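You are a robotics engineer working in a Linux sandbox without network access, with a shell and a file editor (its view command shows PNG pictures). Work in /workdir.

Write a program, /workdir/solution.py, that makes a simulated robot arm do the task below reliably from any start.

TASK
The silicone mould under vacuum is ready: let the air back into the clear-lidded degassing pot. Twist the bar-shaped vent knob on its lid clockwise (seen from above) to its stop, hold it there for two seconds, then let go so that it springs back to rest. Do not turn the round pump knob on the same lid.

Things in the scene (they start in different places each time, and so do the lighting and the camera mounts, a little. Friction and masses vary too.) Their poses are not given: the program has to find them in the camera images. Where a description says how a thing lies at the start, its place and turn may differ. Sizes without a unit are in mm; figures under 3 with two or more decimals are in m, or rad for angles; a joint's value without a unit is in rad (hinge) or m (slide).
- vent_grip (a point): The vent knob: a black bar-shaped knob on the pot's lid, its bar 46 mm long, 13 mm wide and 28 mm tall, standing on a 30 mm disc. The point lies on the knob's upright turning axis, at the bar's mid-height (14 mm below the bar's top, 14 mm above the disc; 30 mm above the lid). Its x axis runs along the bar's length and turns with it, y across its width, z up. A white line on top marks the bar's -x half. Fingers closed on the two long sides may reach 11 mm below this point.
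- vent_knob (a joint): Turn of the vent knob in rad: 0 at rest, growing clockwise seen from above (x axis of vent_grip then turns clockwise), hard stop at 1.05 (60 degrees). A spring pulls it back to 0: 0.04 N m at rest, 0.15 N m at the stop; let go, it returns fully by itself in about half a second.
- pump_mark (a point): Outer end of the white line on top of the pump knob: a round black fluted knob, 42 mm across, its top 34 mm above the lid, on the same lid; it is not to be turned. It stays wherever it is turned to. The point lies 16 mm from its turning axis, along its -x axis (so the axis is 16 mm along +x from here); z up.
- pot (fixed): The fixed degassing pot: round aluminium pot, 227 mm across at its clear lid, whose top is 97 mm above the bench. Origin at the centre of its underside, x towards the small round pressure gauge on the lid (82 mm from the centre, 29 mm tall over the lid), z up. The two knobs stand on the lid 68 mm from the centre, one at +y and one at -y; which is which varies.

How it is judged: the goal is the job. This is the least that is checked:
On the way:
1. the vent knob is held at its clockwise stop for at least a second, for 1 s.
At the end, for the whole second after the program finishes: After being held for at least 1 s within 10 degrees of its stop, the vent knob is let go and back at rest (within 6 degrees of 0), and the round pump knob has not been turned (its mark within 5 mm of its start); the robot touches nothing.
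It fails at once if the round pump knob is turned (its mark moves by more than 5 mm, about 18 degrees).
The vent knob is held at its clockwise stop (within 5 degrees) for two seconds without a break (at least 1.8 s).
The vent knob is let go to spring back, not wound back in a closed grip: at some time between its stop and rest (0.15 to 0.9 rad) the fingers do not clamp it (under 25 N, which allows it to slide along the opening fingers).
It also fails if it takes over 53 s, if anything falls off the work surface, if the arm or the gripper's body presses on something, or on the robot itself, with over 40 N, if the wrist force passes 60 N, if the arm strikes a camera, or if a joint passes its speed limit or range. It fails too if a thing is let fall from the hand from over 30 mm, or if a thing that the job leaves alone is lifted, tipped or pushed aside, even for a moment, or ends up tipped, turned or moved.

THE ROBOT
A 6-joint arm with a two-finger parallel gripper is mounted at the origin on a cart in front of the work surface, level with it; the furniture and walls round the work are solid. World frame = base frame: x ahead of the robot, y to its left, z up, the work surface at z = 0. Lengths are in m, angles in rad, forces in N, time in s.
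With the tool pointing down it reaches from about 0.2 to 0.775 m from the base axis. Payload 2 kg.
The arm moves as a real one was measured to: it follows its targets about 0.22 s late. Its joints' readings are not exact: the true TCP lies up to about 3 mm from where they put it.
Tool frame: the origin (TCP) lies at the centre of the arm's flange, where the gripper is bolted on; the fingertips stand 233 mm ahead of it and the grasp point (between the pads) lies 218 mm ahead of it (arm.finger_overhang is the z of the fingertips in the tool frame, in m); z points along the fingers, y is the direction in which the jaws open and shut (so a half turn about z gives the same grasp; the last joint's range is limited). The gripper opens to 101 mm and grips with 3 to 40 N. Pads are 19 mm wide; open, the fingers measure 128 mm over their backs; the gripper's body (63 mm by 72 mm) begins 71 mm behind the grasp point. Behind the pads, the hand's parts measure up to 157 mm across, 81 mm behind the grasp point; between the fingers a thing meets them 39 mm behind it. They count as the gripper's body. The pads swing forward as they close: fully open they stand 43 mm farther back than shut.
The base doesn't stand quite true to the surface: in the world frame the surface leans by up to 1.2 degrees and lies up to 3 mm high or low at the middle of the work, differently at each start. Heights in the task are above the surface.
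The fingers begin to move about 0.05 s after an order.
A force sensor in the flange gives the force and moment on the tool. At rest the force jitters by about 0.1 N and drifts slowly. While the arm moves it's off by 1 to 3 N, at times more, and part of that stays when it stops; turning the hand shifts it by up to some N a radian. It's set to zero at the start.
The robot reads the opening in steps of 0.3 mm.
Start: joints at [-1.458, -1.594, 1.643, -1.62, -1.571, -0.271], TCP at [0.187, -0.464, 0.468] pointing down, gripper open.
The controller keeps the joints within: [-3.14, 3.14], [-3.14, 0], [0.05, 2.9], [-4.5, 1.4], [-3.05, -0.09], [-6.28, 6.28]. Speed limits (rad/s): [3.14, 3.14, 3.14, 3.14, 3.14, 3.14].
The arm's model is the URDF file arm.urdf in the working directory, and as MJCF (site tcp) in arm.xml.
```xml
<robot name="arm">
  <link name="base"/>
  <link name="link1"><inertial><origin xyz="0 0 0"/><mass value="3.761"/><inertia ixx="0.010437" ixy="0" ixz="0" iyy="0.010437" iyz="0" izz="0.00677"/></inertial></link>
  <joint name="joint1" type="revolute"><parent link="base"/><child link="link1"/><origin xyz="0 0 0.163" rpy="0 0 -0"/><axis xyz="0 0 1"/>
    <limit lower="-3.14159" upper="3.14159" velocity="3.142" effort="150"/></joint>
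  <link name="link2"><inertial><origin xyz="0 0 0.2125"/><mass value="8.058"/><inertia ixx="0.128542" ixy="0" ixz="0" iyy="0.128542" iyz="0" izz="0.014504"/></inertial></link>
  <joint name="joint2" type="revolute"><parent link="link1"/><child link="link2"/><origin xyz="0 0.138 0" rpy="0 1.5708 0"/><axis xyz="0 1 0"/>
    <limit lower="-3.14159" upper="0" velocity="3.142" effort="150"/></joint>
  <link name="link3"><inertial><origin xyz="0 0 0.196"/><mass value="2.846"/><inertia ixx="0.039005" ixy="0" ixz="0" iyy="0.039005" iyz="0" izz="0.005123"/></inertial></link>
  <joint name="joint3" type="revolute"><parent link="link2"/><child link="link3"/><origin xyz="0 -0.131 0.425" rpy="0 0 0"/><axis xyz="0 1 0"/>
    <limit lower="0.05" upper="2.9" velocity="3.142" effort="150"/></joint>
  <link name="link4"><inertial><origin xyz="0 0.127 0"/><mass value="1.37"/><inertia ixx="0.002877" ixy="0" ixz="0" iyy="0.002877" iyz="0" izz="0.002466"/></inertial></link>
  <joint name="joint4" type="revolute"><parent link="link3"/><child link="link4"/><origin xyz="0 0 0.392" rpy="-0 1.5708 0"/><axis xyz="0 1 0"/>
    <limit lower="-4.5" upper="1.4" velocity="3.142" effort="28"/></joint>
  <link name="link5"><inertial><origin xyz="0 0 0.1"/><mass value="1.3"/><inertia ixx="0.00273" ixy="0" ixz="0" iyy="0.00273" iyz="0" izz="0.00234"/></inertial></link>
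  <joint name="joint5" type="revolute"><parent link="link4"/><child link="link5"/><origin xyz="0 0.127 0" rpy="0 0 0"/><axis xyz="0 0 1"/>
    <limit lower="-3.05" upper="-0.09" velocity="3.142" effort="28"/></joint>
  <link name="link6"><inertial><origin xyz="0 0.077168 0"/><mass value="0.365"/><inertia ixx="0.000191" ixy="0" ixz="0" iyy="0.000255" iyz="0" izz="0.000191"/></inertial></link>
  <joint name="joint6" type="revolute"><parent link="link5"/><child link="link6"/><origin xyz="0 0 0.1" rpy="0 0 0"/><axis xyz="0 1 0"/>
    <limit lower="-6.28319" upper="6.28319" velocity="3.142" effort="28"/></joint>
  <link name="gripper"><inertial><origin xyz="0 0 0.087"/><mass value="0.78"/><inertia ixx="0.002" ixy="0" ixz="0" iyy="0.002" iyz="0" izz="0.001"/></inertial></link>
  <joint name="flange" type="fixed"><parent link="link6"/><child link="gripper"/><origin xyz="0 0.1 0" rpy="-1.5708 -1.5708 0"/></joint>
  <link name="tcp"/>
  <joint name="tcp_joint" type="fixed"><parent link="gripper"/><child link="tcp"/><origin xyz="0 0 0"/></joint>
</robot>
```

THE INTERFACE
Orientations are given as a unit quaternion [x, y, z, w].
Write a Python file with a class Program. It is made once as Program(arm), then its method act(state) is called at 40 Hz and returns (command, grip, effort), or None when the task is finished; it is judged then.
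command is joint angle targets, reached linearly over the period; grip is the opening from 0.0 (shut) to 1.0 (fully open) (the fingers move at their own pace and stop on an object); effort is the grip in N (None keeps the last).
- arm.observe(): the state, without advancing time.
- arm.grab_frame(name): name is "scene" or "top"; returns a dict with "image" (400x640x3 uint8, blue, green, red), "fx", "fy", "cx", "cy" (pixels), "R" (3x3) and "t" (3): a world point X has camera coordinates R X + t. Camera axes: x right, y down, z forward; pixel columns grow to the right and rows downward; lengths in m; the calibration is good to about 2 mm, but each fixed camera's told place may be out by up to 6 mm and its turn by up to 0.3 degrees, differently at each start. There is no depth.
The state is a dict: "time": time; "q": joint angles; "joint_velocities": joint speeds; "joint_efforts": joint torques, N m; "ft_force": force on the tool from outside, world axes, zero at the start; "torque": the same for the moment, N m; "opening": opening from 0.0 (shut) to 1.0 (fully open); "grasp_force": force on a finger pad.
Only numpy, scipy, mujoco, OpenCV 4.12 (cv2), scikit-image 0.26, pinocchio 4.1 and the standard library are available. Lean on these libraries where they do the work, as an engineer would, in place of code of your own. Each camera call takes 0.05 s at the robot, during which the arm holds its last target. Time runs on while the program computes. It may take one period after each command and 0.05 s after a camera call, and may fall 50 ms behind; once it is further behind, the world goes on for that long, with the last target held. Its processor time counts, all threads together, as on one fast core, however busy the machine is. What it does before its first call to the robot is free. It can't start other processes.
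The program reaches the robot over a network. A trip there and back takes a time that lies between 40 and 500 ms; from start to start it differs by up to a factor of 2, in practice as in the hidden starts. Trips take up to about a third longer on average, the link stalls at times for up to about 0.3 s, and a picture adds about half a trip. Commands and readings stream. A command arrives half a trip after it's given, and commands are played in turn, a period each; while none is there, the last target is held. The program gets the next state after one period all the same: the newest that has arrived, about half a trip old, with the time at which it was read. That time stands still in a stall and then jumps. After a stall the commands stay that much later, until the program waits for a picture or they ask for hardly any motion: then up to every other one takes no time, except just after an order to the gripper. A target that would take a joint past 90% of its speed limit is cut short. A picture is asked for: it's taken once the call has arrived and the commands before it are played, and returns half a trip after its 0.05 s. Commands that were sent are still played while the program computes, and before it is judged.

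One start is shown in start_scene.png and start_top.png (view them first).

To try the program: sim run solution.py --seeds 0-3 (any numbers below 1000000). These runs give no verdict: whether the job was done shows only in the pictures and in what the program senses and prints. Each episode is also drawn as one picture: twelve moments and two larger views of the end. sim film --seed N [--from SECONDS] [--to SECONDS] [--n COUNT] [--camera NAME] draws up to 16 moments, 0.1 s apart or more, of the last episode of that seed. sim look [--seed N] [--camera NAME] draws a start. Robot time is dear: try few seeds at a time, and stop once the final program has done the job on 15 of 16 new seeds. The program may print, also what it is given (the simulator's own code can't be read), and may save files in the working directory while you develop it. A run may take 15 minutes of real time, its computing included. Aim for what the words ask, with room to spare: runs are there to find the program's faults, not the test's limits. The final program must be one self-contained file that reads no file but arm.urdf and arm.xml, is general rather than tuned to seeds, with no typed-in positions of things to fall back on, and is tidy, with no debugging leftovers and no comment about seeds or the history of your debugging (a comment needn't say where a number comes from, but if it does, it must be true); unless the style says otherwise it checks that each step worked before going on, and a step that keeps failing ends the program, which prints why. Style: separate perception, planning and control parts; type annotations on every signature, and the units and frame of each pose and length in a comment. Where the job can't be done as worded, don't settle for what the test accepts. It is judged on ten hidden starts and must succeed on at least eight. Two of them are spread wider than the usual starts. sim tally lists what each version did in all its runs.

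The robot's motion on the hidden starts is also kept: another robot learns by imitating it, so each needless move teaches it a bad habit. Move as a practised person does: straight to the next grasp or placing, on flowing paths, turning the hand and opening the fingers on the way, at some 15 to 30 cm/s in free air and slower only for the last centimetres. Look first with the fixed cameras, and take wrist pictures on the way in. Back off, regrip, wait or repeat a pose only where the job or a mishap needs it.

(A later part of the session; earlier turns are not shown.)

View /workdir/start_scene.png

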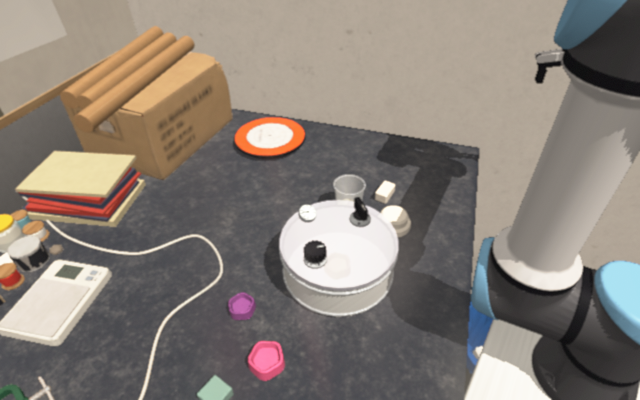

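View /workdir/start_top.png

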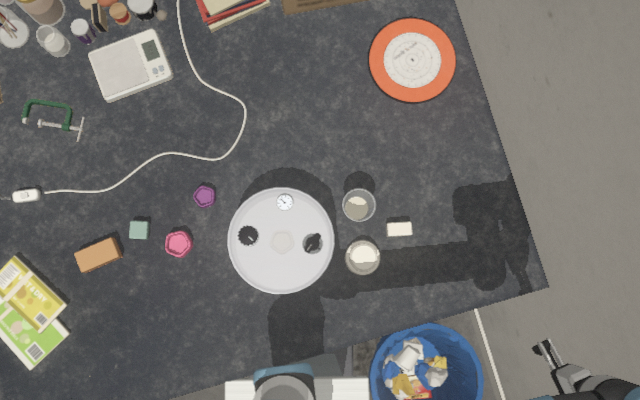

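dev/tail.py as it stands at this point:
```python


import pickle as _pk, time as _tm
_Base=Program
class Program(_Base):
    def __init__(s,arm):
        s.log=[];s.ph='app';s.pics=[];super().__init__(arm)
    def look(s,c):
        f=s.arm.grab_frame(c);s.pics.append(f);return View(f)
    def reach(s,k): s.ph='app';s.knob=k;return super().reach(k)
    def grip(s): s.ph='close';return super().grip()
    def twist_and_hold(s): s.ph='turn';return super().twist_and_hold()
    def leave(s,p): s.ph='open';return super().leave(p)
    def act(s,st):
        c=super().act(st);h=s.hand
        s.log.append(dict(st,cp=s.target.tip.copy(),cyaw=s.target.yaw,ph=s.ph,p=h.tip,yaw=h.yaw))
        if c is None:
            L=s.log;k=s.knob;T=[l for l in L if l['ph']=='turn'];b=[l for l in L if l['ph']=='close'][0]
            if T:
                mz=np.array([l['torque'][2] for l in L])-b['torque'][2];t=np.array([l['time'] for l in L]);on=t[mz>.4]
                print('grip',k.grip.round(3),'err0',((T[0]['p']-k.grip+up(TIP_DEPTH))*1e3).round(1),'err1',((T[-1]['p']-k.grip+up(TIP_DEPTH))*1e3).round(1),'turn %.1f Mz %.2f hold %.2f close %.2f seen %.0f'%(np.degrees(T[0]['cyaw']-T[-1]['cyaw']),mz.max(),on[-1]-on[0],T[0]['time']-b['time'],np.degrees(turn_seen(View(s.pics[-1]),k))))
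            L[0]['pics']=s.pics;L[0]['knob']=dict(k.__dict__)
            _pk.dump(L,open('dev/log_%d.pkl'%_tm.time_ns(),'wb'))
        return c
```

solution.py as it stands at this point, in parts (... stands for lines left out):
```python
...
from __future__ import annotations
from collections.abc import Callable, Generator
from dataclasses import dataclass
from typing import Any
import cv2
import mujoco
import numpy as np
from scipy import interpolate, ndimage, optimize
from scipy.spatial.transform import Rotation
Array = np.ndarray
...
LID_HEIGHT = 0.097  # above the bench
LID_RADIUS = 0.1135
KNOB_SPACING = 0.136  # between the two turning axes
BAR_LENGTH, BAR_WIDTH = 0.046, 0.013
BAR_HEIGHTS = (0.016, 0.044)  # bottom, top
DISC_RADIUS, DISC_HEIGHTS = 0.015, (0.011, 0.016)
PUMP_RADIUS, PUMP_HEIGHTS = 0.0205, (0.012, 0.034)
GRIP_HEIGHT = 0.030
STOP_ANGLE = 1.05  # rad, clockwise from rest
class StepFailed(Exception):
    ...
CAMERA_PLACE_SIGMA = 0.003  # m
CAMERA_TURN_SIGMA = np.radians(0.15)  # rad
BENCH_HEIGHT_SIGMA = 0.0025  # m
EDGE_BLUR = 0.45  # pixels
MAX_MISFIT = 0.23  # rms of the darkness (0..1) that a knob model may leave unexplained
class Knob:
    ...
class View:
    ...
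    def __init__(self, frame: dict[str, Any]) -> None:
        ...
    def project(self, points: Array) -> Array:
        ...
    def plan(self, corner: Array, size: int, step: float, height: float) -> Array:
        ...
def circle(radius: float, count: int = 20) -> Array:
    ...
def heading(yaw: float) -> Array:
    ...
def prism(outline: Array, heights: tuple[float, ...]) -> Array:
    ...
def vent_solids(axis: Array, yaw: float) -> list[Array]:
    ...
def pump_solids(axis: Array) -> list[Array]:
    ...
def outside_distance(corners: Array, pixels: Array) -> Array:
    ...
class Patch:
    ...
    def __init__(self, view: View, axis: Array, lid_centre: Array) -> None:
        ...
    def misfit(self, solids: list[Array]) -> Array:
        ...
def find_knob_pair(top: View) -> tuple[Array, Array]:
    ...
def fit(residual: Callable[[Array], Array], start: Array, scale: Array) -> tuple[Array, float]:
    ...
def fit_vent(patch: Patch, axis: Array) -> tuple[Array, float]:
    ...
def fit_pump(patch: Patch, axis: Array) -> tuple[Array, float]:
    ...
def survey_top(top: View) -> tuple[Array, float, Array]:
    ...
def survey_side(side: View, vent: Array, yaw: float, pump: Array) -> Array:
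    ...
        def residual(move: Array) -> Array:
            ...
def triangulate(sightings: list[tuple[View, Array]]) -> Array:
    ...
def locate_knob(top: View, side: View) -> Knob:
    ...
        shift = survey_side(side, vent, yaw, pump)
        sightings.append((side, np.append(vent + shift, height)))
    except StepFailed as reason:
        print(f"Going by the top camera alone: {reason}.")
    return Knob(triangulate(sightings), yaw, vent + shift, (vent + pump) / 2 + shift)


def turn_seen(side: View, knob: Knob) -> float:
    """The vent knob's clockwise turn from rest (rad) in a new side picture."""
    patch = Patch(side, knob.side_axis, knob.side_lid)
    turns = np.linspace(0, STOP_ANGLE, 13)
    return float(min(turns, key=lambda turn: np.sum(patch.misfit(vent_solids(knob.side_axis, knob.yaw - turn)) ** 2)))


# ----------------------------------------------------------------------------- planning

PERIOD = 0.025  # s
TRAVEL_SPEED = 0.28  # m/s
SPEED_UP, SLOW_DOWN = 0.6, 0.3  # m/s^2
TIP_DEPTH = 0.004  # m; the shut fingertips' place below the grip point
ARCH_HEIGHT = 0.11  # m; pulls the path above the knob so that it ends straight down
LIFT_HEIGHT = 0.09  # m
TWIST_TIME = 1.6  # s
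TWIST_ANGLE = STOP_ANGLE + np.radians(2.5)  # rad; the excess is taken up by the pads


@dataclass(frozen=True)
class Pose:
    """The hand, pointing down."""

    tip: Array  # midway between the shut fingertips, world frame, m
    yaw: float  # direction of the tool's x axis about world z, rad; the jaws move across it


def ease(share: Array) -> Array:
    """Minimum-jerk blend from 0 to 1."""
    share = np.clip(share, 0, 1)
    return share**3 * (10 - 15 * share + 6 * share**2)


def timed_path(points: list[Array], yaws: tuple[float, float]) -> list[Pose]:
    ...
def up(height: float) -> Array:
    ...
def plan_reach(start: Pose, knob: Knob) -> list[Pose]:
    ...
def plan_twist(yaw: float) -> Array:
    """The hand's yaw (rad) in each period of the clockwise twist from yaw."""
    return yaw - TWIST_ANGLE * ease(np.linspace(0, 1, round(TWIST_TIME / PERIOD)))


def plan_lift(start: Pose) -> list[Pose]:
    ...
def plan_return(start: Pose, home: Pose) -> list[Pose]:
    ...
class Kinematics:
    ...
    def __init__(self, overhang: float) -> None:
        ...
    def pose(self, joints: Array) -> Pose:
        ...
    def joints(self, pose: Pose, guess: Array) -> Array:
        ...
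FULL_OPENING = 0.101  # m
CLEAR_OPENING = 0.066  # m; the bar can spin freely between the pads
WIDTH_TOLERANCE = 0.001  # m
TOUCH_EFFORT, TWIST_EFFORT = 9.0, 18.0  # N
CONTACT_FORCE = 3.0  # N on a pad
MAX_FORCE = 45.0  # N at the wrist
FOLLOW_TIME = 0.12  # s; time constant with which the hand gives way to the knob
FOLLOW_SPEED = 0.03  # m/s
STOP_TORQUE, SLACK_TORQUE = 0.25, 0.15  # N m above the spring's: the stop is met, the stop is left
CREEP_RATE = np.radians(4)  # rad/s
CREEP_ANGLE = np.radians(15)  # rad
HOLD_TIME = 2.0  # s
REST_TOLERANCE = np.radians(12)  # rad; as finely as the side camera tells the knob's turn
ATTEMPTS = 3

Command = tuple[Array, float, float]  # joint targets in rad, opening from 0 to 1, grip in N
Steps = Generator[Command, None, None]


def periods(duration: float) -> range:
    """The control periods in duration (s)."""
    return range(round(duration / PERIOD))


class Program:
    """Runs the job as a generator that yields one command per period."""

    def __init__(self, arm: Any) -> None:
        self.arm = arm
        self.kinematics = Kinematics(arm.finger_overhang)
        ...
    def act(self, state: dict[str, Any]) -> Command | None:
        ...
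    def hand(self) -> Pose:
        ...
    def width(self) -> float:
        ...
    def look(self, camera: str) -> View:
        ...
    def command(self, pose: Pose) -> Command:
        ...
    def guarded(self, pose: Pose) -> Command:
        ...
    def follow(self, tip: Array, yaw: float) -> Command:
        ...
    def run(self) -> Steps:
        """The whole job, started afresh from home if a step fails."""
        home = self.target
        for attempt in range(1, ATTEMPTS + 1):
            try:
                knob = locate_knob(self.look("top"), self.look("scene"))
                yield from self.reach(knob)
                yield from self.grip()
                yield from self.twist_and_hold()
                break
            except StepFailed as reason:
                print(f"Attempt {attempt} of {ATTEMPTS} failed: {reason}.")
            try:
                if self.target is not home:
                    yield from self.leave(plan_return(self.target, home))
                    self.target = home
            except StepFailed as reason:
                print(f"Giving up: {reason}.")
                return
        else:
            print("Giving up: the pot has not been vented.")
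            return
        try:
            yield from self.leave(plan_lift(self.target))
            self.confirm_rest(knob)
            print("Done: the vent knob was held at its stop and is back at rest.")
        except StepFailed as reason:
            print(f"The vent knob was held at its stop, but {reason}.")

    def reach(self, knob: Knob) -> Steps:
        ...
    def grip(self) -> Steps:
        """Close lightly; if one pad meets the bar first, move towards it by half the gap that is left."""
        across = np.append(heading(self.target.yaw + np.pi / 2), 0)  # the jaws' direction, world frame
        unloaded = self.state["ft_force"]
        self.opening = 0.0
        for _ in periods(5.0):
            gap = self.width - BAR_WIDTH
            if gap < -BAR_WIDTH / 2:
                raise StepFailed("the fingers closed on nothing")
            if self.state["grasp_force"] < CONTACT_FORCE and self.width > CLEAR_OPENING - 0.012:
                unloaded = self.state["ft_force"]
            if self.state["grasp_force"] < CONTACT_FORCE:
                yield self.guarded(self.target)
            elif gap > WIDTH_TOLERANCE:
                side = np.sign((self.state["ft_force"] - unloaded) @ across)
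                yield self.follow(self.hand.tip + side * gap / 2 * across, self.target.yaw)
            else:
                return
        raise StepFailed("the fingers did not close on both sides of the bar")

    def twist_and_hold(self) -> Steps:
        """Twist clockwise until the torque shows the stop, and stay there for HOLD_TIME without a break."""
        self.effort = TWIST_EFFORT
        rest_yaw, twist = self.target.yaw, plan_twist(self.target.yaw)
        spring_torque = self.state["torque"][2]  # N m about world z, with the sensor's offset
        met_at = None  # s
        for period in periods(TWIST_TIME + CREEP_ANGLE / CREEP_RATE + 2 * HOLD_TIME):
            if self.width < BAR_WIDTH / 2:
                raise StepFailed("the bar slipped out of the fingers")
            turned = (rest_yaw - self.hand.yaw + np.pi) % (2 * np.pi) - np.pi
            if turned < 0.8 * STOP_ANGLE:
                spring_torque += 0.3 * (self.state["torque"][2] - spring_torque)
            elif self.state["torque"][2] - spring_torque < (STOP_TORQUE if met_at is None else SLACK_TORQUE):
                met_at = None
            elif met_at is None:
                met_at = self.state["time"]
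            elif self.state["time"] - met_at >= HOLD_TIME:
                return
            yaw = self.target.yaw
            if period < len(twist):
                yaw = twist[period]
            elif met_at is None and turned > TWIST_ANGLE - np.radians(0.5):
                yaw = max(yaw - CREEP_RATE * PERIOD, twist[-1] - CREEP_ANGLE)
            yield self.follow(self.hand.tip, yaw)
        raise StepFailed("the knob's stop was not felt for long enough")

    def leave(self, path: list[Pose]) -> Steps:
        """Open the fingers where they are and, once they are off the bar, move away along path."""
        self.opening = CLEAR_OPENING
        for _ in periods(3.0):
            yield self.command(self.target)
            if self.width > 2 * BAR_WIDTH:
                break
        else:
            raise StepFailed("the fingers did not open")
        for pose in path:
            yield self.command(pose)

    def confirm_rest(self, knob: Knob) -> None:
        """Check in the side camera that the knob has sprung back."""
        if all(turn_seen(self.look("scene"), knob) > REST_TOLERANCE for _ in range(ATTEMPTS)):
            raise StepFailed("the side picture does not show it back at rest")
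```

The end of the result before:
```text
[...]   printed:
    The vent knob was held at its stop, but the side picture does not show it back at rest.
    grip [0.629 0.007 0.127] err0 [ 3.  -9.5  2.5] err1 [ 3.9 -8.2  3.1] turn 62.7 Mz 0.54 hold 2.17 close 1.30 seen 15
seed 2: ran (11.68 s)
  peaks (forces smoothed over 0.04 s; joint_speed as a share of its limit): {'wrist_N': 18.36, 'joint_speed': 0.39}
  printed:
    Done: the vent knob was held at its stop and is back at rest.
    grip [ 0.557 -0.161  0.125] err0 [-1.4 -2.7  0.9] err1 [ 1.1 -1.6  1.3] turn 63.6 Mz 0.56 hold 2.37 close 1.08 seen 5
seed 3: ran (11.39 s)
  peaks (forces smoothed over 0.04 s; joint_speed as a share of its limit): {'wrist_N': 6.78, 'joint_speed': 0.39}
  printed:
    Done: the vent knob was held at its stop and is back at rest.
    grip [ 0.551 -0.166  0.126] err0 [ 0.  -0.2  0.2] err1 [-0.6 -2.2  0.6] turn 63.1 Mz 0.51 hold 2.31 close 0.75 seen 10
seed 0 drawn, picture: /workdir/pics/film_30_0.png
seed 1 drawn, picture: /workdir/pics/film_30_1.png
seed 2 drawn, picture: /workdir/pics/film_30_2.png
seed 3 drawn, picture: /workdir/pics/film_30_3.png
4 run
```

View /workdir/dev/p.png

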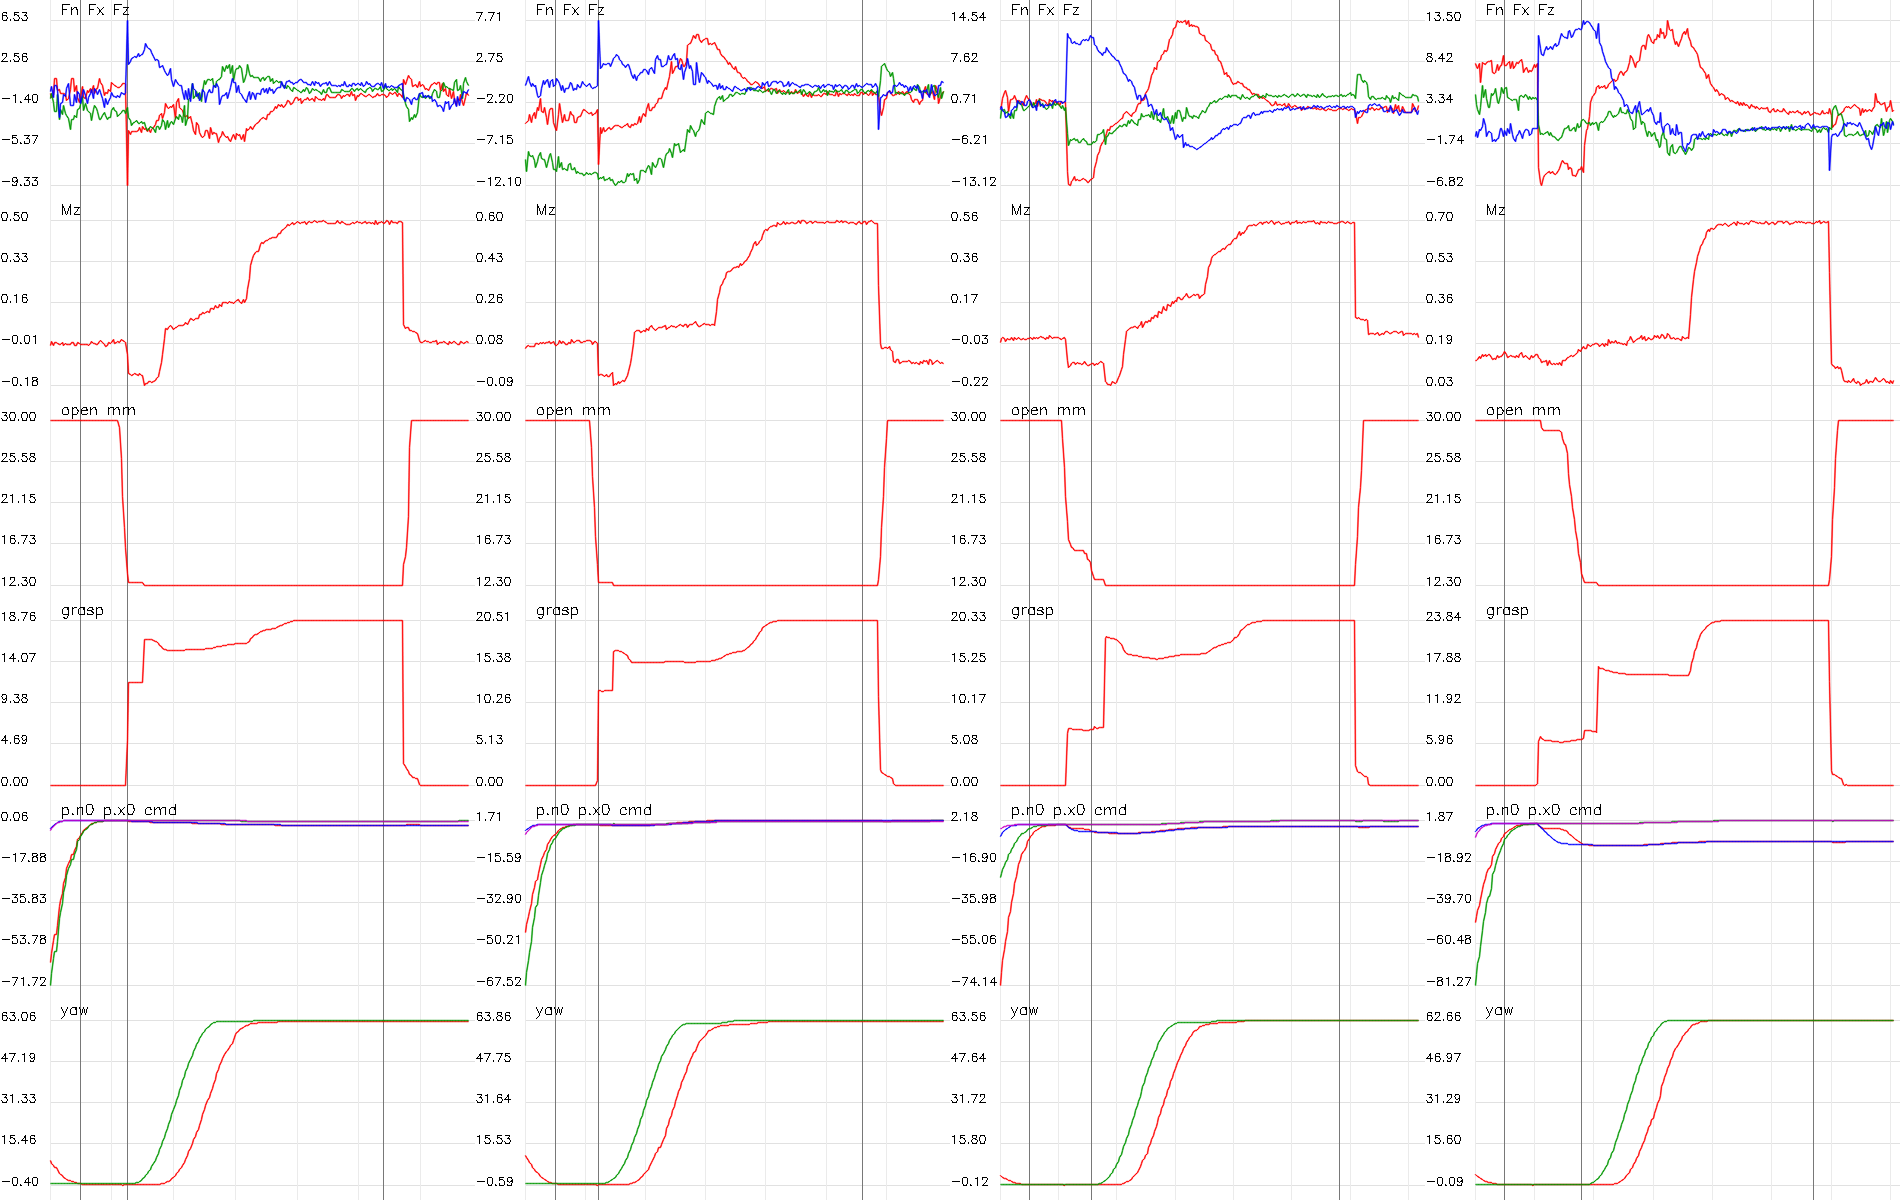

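```bash
cd /workdir; cat > dev/after.py <<'E'
import pickle,glob,sys,numpy as np,cv2
sys.path.insert(0,'.');import solution as S
T=[]
for f in sorted(glob.glob('dev/log_*.pkl'))[-int(sys.argv[1]):]:
    L=pickle.load(open(f,'rb'));P=L[0]['pics'];k=L[0]['knob'];c=S.View(P[1]).project(k['grip'][None])[0]
    T.append(np.vstack([cv2.resize(cv2.getRectSubPix(p['image'],(80,100),(float(c[0]),float(c[1])-20)),None,fx=float(sys.argv[2]),fy=float(sys.argv[2]),interpolation=cv2.INTER_CUBIC) for p in (P[1],P[-1])]))
cv2.imwrite('dev/c.png',np.vstack([np.hstack(T[i:i+8]) for i in range(0,len(T),8)]))
E
python3 dev/after.py 4 5
```

View /workdir/dev/c.png

View /workdir/pics/film_30_1.png

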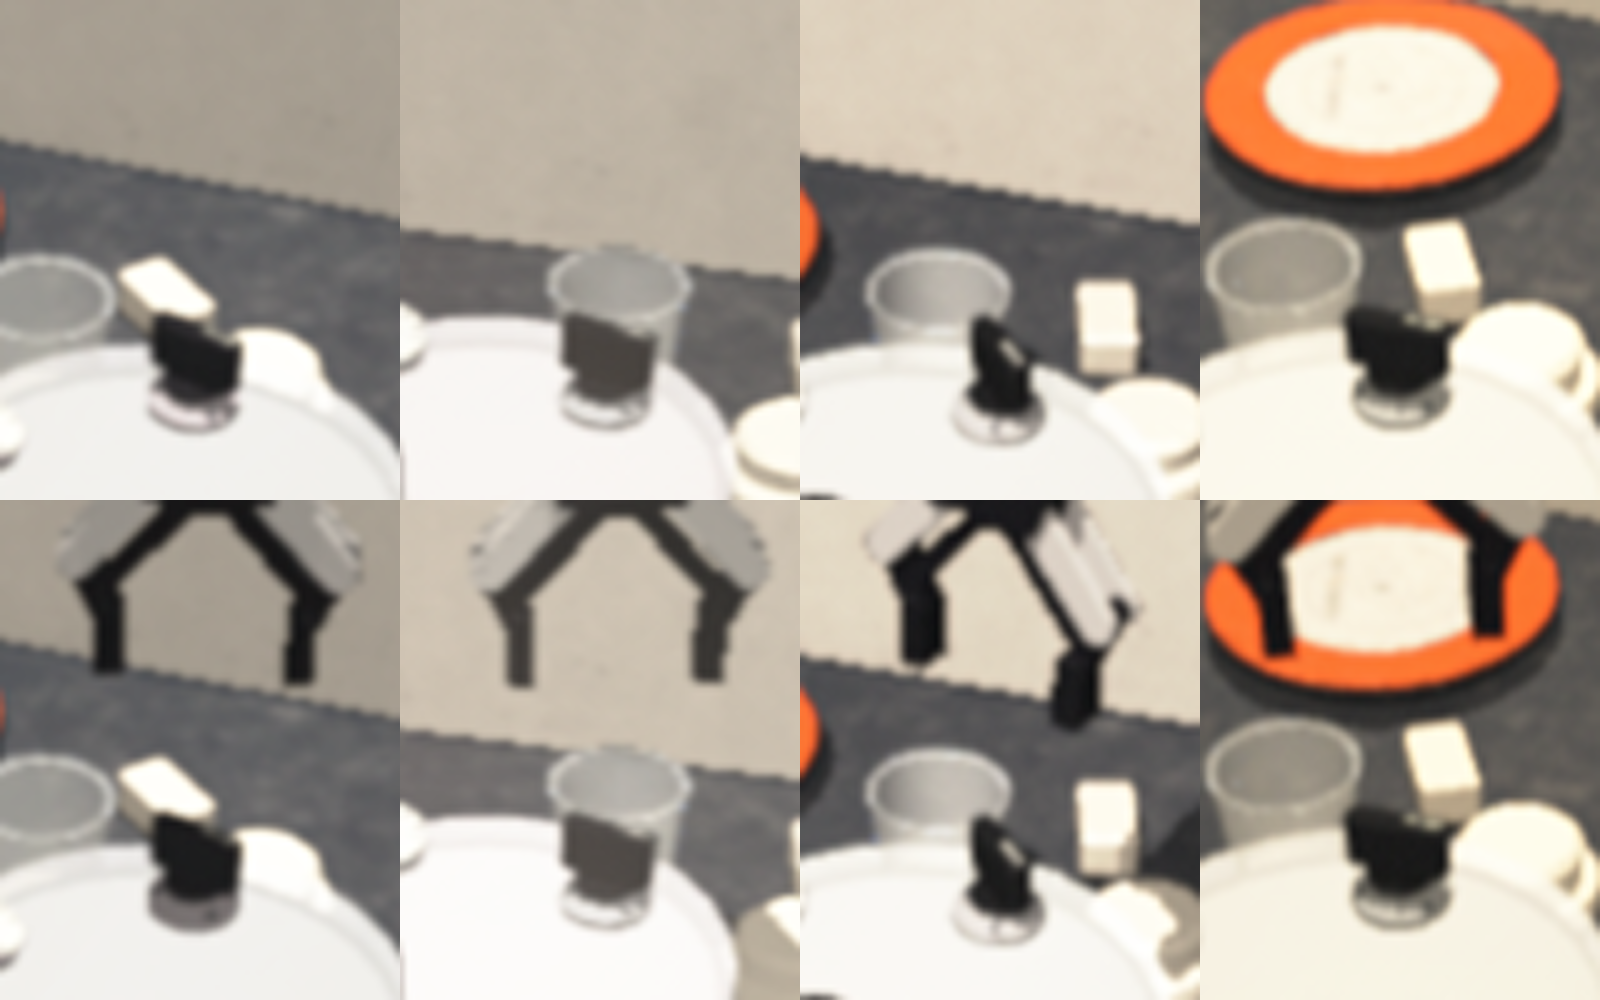

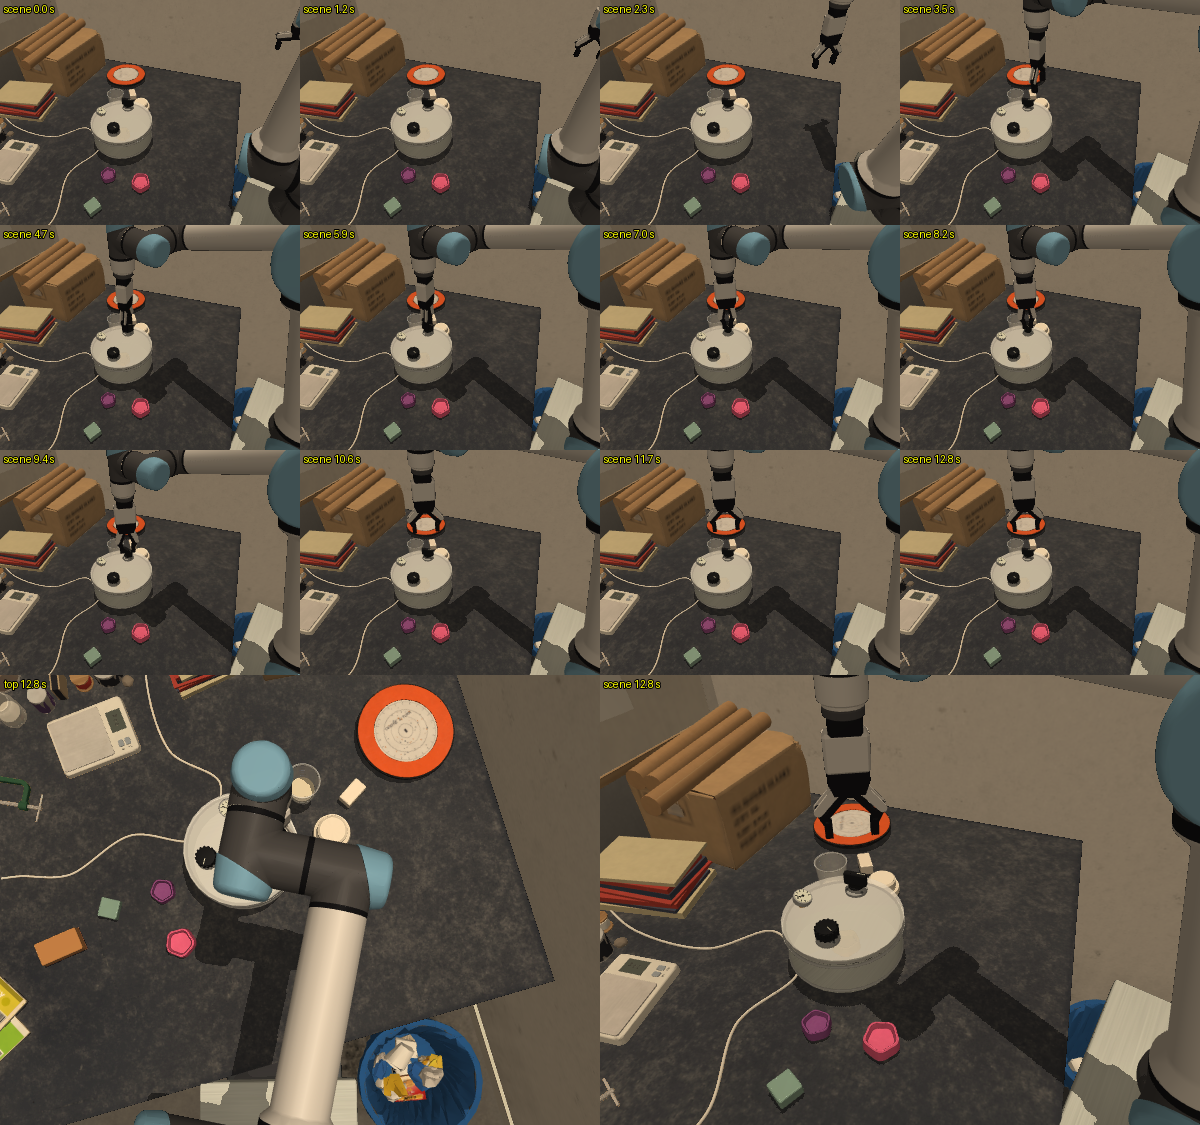

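```bash
cd /workdir; python3 - <<'E'
s=open('solution.py').read()
def rep(a,b):
    global s
    assert s.count(a)==1,a
    s=s.replace(a,b)
a=s.index('def turn_seen');b=s.index('# ----------------------------------------------------------------------------- planning')
s=s[:a]+'''def turn_seen(at_rest: View, now: View, knob: Knob) -> float:
    """The vent knob's clockwise turn (rad) that best explains the change between two side pictures."""
    before, after = (Patch(view, knob.side_axis, knob.side_lid) for view in (at_rest, now))
    unmodelled = before.misfit(vent_solids(knob.side_axis, knob.yaw))
    turns = np.linspace(0, STOP_ANGLE, 31)
    costs = [np.abs(after.misfit(vent_solids(knob.side_axis, knob.yaw - turn)) - unmodelled).sum() for turn in turns]
    return float(turns[np.argmin(costs)])


'''+s[b:]
rep('''TWIST_TIME = 1.6  # s
TWIST_ANGLE = STOP_ANGLE + np.radians(2.5)''','''TWIST_TIME, TWIST_RAMP = 2.3, 0.4  # s; in all, and to speed up or slow down
TWIST_ANGLE = STOP_ANGLE + np.radians(3.5)''')
rep('''def ease(share''','''def periods(duration: float) -> int:
    """The number of control periods in duration (s)."""
    return round(duration / PERIOD)


def ease(share''')
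rep('''def periods(duration: float) -> range:
    """The control periods in duration (s)."""
    return range(round(duration / PERIOD))


''','')
rep('''of the clockwise twist from yaw."""
    return yaw - TWIST_ANGLE * ease(np.linspace(0, 1, round(TWIST_TIME / PERIOD)))''','''of an even clockwise twist from yaw."""
    rates = np.convolve(np.ones(periods(TWIST_TIME - TWIST_RAMP)), np.hanning(periods(TWIST_RAMP)))
    return yaw - TWIST_ANGLE * np.cumsum(rates) / rates.sum()''')
rep("in periods(5.0):","in range(periods(GRIP_TIMEOUT)):")
rep("in periods(3.0):","in range(periods(OPEN_TIMEOUT)):")
rep("in periods(TWIST_TIME + CREEP_ANGLE / CREEP_RATE + 2 * HOLD_TIME):","in range(periods(TWIST_TIME + CREEP_ANGLE / CREEP_RATE + 2 * HOLD_TIME)):")
rep("REST_TOLERANCE = np.radians(12)  # rad; as finely as the side camera tells the knob's turn","REST_TOLERANCE = np.radians(5)  # rad\nGRIP_TIMEOUT, OPEN_TIMEOUT = 5.0, 3.0  # s")
rep("= 0.25, 0.15 ","= 0.22, 0.15 ")
rep('''                knob = locate_knob(self.look("top"), self.look("scene"))
''','''                top, side = self.look("top"), self.look("scene")
                knob = locate_knob(top, side)
''')
rep("self.confirm_rest(knob)","self.confirm_rest(knob, side)")
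rep('''knob: Knob) -> None:
        """Check in the side camera that the knob has sprung back."""
        if all(turn_seen(self.look("scene"), knob)''','''knob: Knob, at_rest: View) -> None:
        """Check in the side camera that the knob has sprung back to where it stood in at_rest."""
        if all(turn_seen(at_rest, self.look("scene"), knob)''')
rep('''            if self.state["grasp_force"] < CONTACT_FORCE and self.width > CLEAR_OPENING - 0.012:
                unloaded = self.state["ft_force"]
            if self.state["grasp_force"] < CONTACT_FORCE:
''','''            if self.state["grasp_force"] < CONTACT_FORCE:
                if self.width > 0.8 * CLEAR_OPENING:
                    unloaded = self.state["ft_force"]
''')
rep('''        unloaded = self.state["ft_force"]
        self.opening = 0.0''','''        unloaded = self.state["ft_force"]  # the sensor's offset, world frame, N
        self.opening = 0.0''')
open('solution.py','w').write(s)
E
sed -i 's/turn_seen(View(s.pics\[-1\]),k)/turn_seen(View(s.pics[1]),View(s.pics[-1]),k)/' dev/tail.py
cat > dev/inject.py <<'E'

_loc=locate_knob
def locate_knob(a,b):
    import dataclasses
    k=_loc(a,b);sg=1 if int(k.grip[0]*1e5)%2 else -1
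    d=np.r_[sg*.010*heading(k.yaw)+.008*heading(k.yaw+np.pi/2),.004*sg];print('inject',sg)
    return dataclasses.replace(k,grip=k.grip+d,yaw=k.yaw-sg*.07)
E
cat solution.py dev/inject.py dev/tail.py > dev/stress.py; sim run dev/stress.py --seeds 4-7 | grep -v drawn; python3 dev/plot.py 4
```

View /workdir/dev/p.png

```text
seed 4: ran (31.47 s, 0.05 s of it while the program computed)
  peaks (forces smoothed over 0.04 s; joint_speed as a share of its limit): {'wrist_N': 49.79, 'joint_speed': 0.37}
  printed:
    inject 1
    Attempt 1 of 3 failed: the force on the wrist is too high.
    inject 1
    Attempt 2 of 3 failed: the force on the wrist is too high.
    inject 1
    Attempt 3 of 3 failed: the force on the wrist is too high.
    Giving up: the pot has not been vented.
    grip [ 0.578 -0.055  0.131] err0 [7.1 4.7 2.6] err1 [14.4  8.3  3.6] turn 54.9 Mz 0.77 hold 21.02 close 1.43 seen 0
seed 5: ran (36.97 s)
  peaks (forces smoothed over 0.04 s; joint_speed as a share of its limit): {'wrist_N': 47.4, 'joint_speed': 0.38}
  printed:
    inject 1
    Attempt 1 of 3 failed: the force on the wrist is too high.
    inject 1
    Attempt 2 of 3 failed: the force on the wrist is too high.
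    inject 1
    Attempt 3 of 3 failed: the force on the wrist is too high.
    Giving up: the pot has not been vented.
    grip [0.561 0.141 0.131] err0 [3.7 2.9 1.7] err1 [9.4 5.6 2.4] turn 61.9 Mz 0.52 hold 24.25 close 1.42 seen 0
seed 6: ran (13.37 s)
  peaks (forces smoothed over 0.04 s; joint_speed as a share of its limit): {'wrist_N': 31.98, 'joint_speed': 0.22}
  printed:
    inject 1
    Done: the vent knob was held at its stop and is back at rest.
    grip [0.511 0.042 0.131] err0 [2.9 5.  1.7] err1 [9.2 9.9 2.4] turn 63.7 Mz 1.03 hold 2.45 close 1.62 seen 0
seed 7: ran (14.48 s)
  peaks (forces smoothed over 0.04 s; joint_speed as a share of its limit): {'wrist_N': 28.86, 'joint_speed': 0.54}
  printed:
    inject -1
    Done: the vent knob was held at its stop and is back at rest.
    grip [0.443 0.049 0.122] err0 [ 6.4 -8.7  2.5] err1 [6.4 1.  3. ] turn 68.7 Mz 0.96 hold 4.20 close 1.47 seen 0
4 run
```

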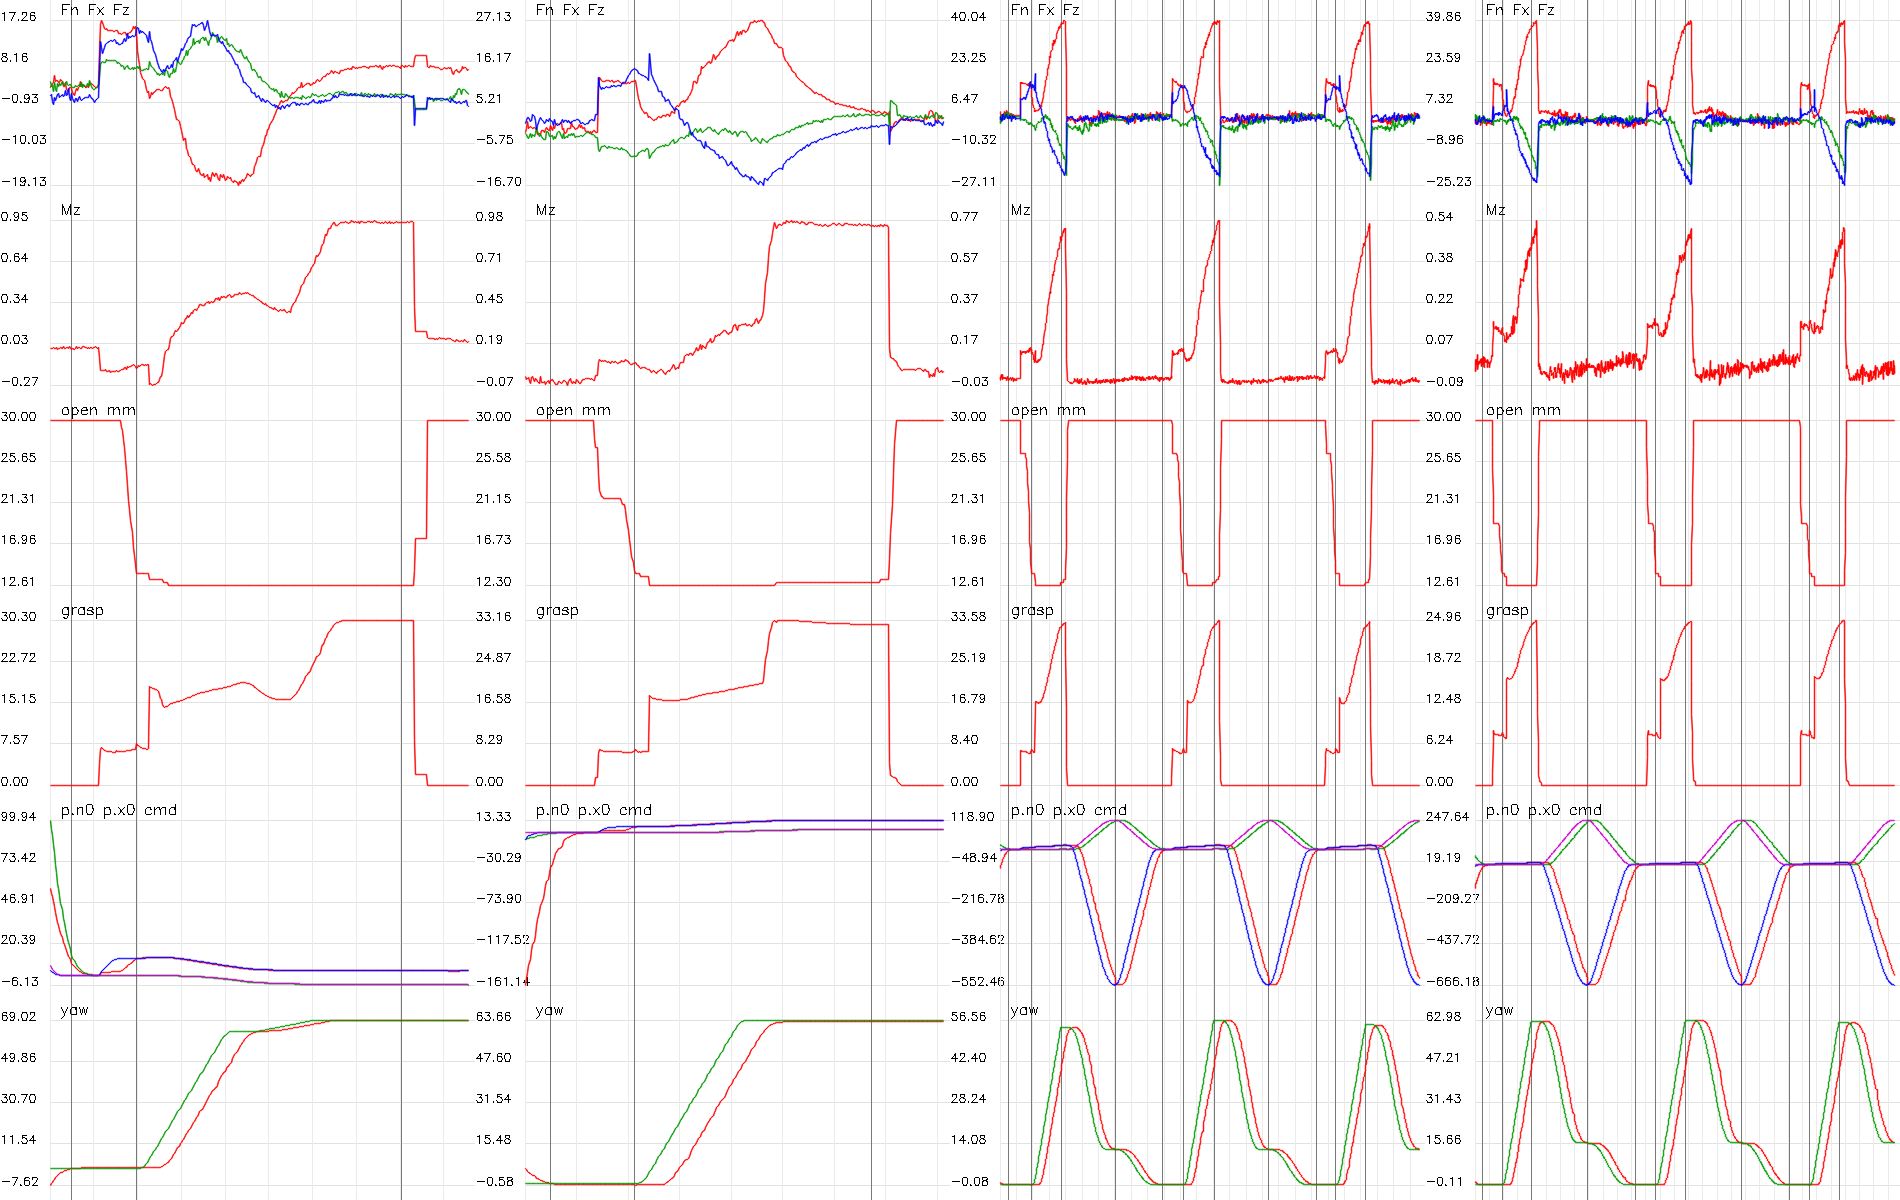

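```bash
cd /workdir; cat > dev/an.py <<'E'
import pickle,glob,numpy as np
np.set_printoptions(precision=2,suppress=True,linewidth=200)
for f in sorted(glob.glob('dev/log_*.pkl'))[2:]:
    L=pickle.load(open(f,'rb'));ph=[l['ph'] for l in L];i0=ph.index('turn');i1=ph.index('open')
    b=[l for l in L[:i0] if l['grasp_force']<1 and l['opening']>.5][-1];F0=b['ft_force'];T=L[i0+12:i1]
    A=lambda k:np.array([l[k] for l in T]);y=A('yaw');n=np.c_[-np.sin(y),np.cos(y)];x=np.c_[np.cos(y),np.sin(y)];F=A('ft_force')-F0;p=(A('p')-T[0]['p'])*1e3
    Fn=(F[:,:2]*n).sum(1);th=y[0]-y
    s=np.linalg.lstsq(np.c_[n,-Fn],(n*p[:,:2]).sum(1),rcond=None)[0]
    print('e %.1f C %.3f mm/N Fmax %.0f'%(s[:2]@x[0],s[2],abs(Fn).max()),'biasF',L[-1]['ft_force']-F0,'biasM %.2f'%(L[-1]['torque'][2]-b['torque'][2]))
    for C in (0.08,):
        H=np.eye(2)/25;g=np.zeros(2);out=[];tq=[]
        for i in range(len(T)):
            pt=p[i,:2]+C*F[i,:2];H+=np.outer(n[i],n[i])/1.;g+=n[i]*(n[i]@pt)/1.;c=np.linalg.solve(H,g);r=c-pt
            if i%10==0 and i<130: out.append((np.degrees(th[i]),c@x[0],T[i]['torque'][2]-b['torque'][2]-(r[0]*F[i,1]-r[1]*F[i,0])/1e3))
        print(np.array(out).T)
E
python3 dev/an.py
```

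```text
e -1.1 C 0.056 mm/N Fmax 4 biasF [ 2.24 -0.4   1.2 ] biasM 0.00
[[ 0.    0.37  4.2  16.04 32.38 48.76 59.   62.17 62.56 62.83 62.99 63.   63.  ]
 [-0.   -0.   -0.12 -0.94 -1.15 -1.09 -1.08 -1.08 -1.08 -1.06 -1.04 -1.04 -1.03]
 [-0.17 -0.08  0.06  0.09  0.12  0.16  0.17  0.35  0.42  0.47  0.49  0.49  0.49]]
e 2.7 C 0.042 mm/N Fmax 17 biasF [9.34 4.68 0.56] biasM -0.09
[[ 0.    0.55  5.33 15.96 34.75 50.52 59.71 62.22 62.56 62.98 63.63 63.79 63.8 ]
 [-0.   -0.02  0.8   2.65  3.29  3.42  3.48  3.47  3.43  3.39  3.35  3.32  3.29]
 [-0.18 -0.07  0.05  0.04  0.03  0.02  0.02  0.2   0.27  0.36  0.43  0.46  0.47]]
e 3.1 C 0.038 mm/N Fmax 14 biasF [-0.64 -1.43 -0.88] biasM 0.00
[[ 0.    0.61  5.5  19.11 36.41 51.34 59.69 62.28 62.56 63.11 63.44 63.48 63.49]
 [-0.    0.02  0.88  3.23  3.72  3.91  3.88  3.81  3.73  3.63  3.56  3.49  3.43]
 [-0.22 -0.08  0.06  0.08  0.13  0.13  0.15  0.34  0.41  0.48  0.53  0.55  0.54]]
e 2.1 C 0.045 mm/N Fmax 6 biasF [ 0.5  -6.6   0.62] biasM -0.09
[[ 0.    0.37  4.67 17.03 32.33 50.5  59.14 62.14 62.53 62.58 62.59 62.59 62.59]
 [-0.    0.    0.45  1.83  2.16  2.3   2.31  2.26  2.19  2.13  2.09  2.06  2.03]
 [ 0.05  0.07  0.08  0.09  0.08  0.08  0.07  0.48  0.55  0.56  0.55  0.56  0.57]]
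e -8.9 C 0.038 mm/N Fmax 22 biasF [-4.3  -1.16 -1.39] biasM 0.05
[[   0.      0.33    4.47   12.69   20.96   29.03 -322.61 -313.96 -305.87 -298.82 -296.73 -296.46 -296.13]
 [  -0.      0.     -0.38   -6.37   -9.05   -9.84   -9.95   -9.92   -9.89   -9.86   -9.83   -9.76   -9.67]
 [  -0.27   -0.21    0.08    0.1     0.1     0.1     0.15    0.14    0.17    0.21    0.2     0.21    0.24]]
e 6.3 C 0.031 mm/N Fmax 31 biasF [ 4.77 -1.32  0.78] biasM 0.05
[[ 0.    0.14  4.66 10.41 19.94 28.02 36.67 45.05 53.43 60.66 63.27 63.59 63.63]
 [ 0.    0.01  1.95  6.12  7.63  8.05  8.07  8.1   8.09  8.05  7.84  7.65  7.48]
 [ 0.06  0.05  0.05  0.1   0.06  0.1   0.1   0.13  0.12  0.38  0.81  0.88  0.89]]
e 11.0 C 0.025 mm/N Fmax 37 biasF [ 0.56  0.37 -0.32] biasM -0.01
[[ 0.    0.78  6.64 14.37 22.96 31.05]
 [-0.    0.12  6.41 12.72 14.1  14.15]
 [ 0.08  0.1   0.15  0.11  0.08  0.08]]
e 8.2 C 0.023 mm/N Fmax 37 biasF [ 1.01  0.42 -1.02] biasM 0.01
[[ 0.    0.09  3.62 10.3  19.1  27.74 36.12 44.23]
 [-0.    0.    2.2   8.88 10.78 11.04 11.06 11.01]
 [ 0.09  0.13  0.14  0.06  0.03  0.04  0.04  0.03]]
```

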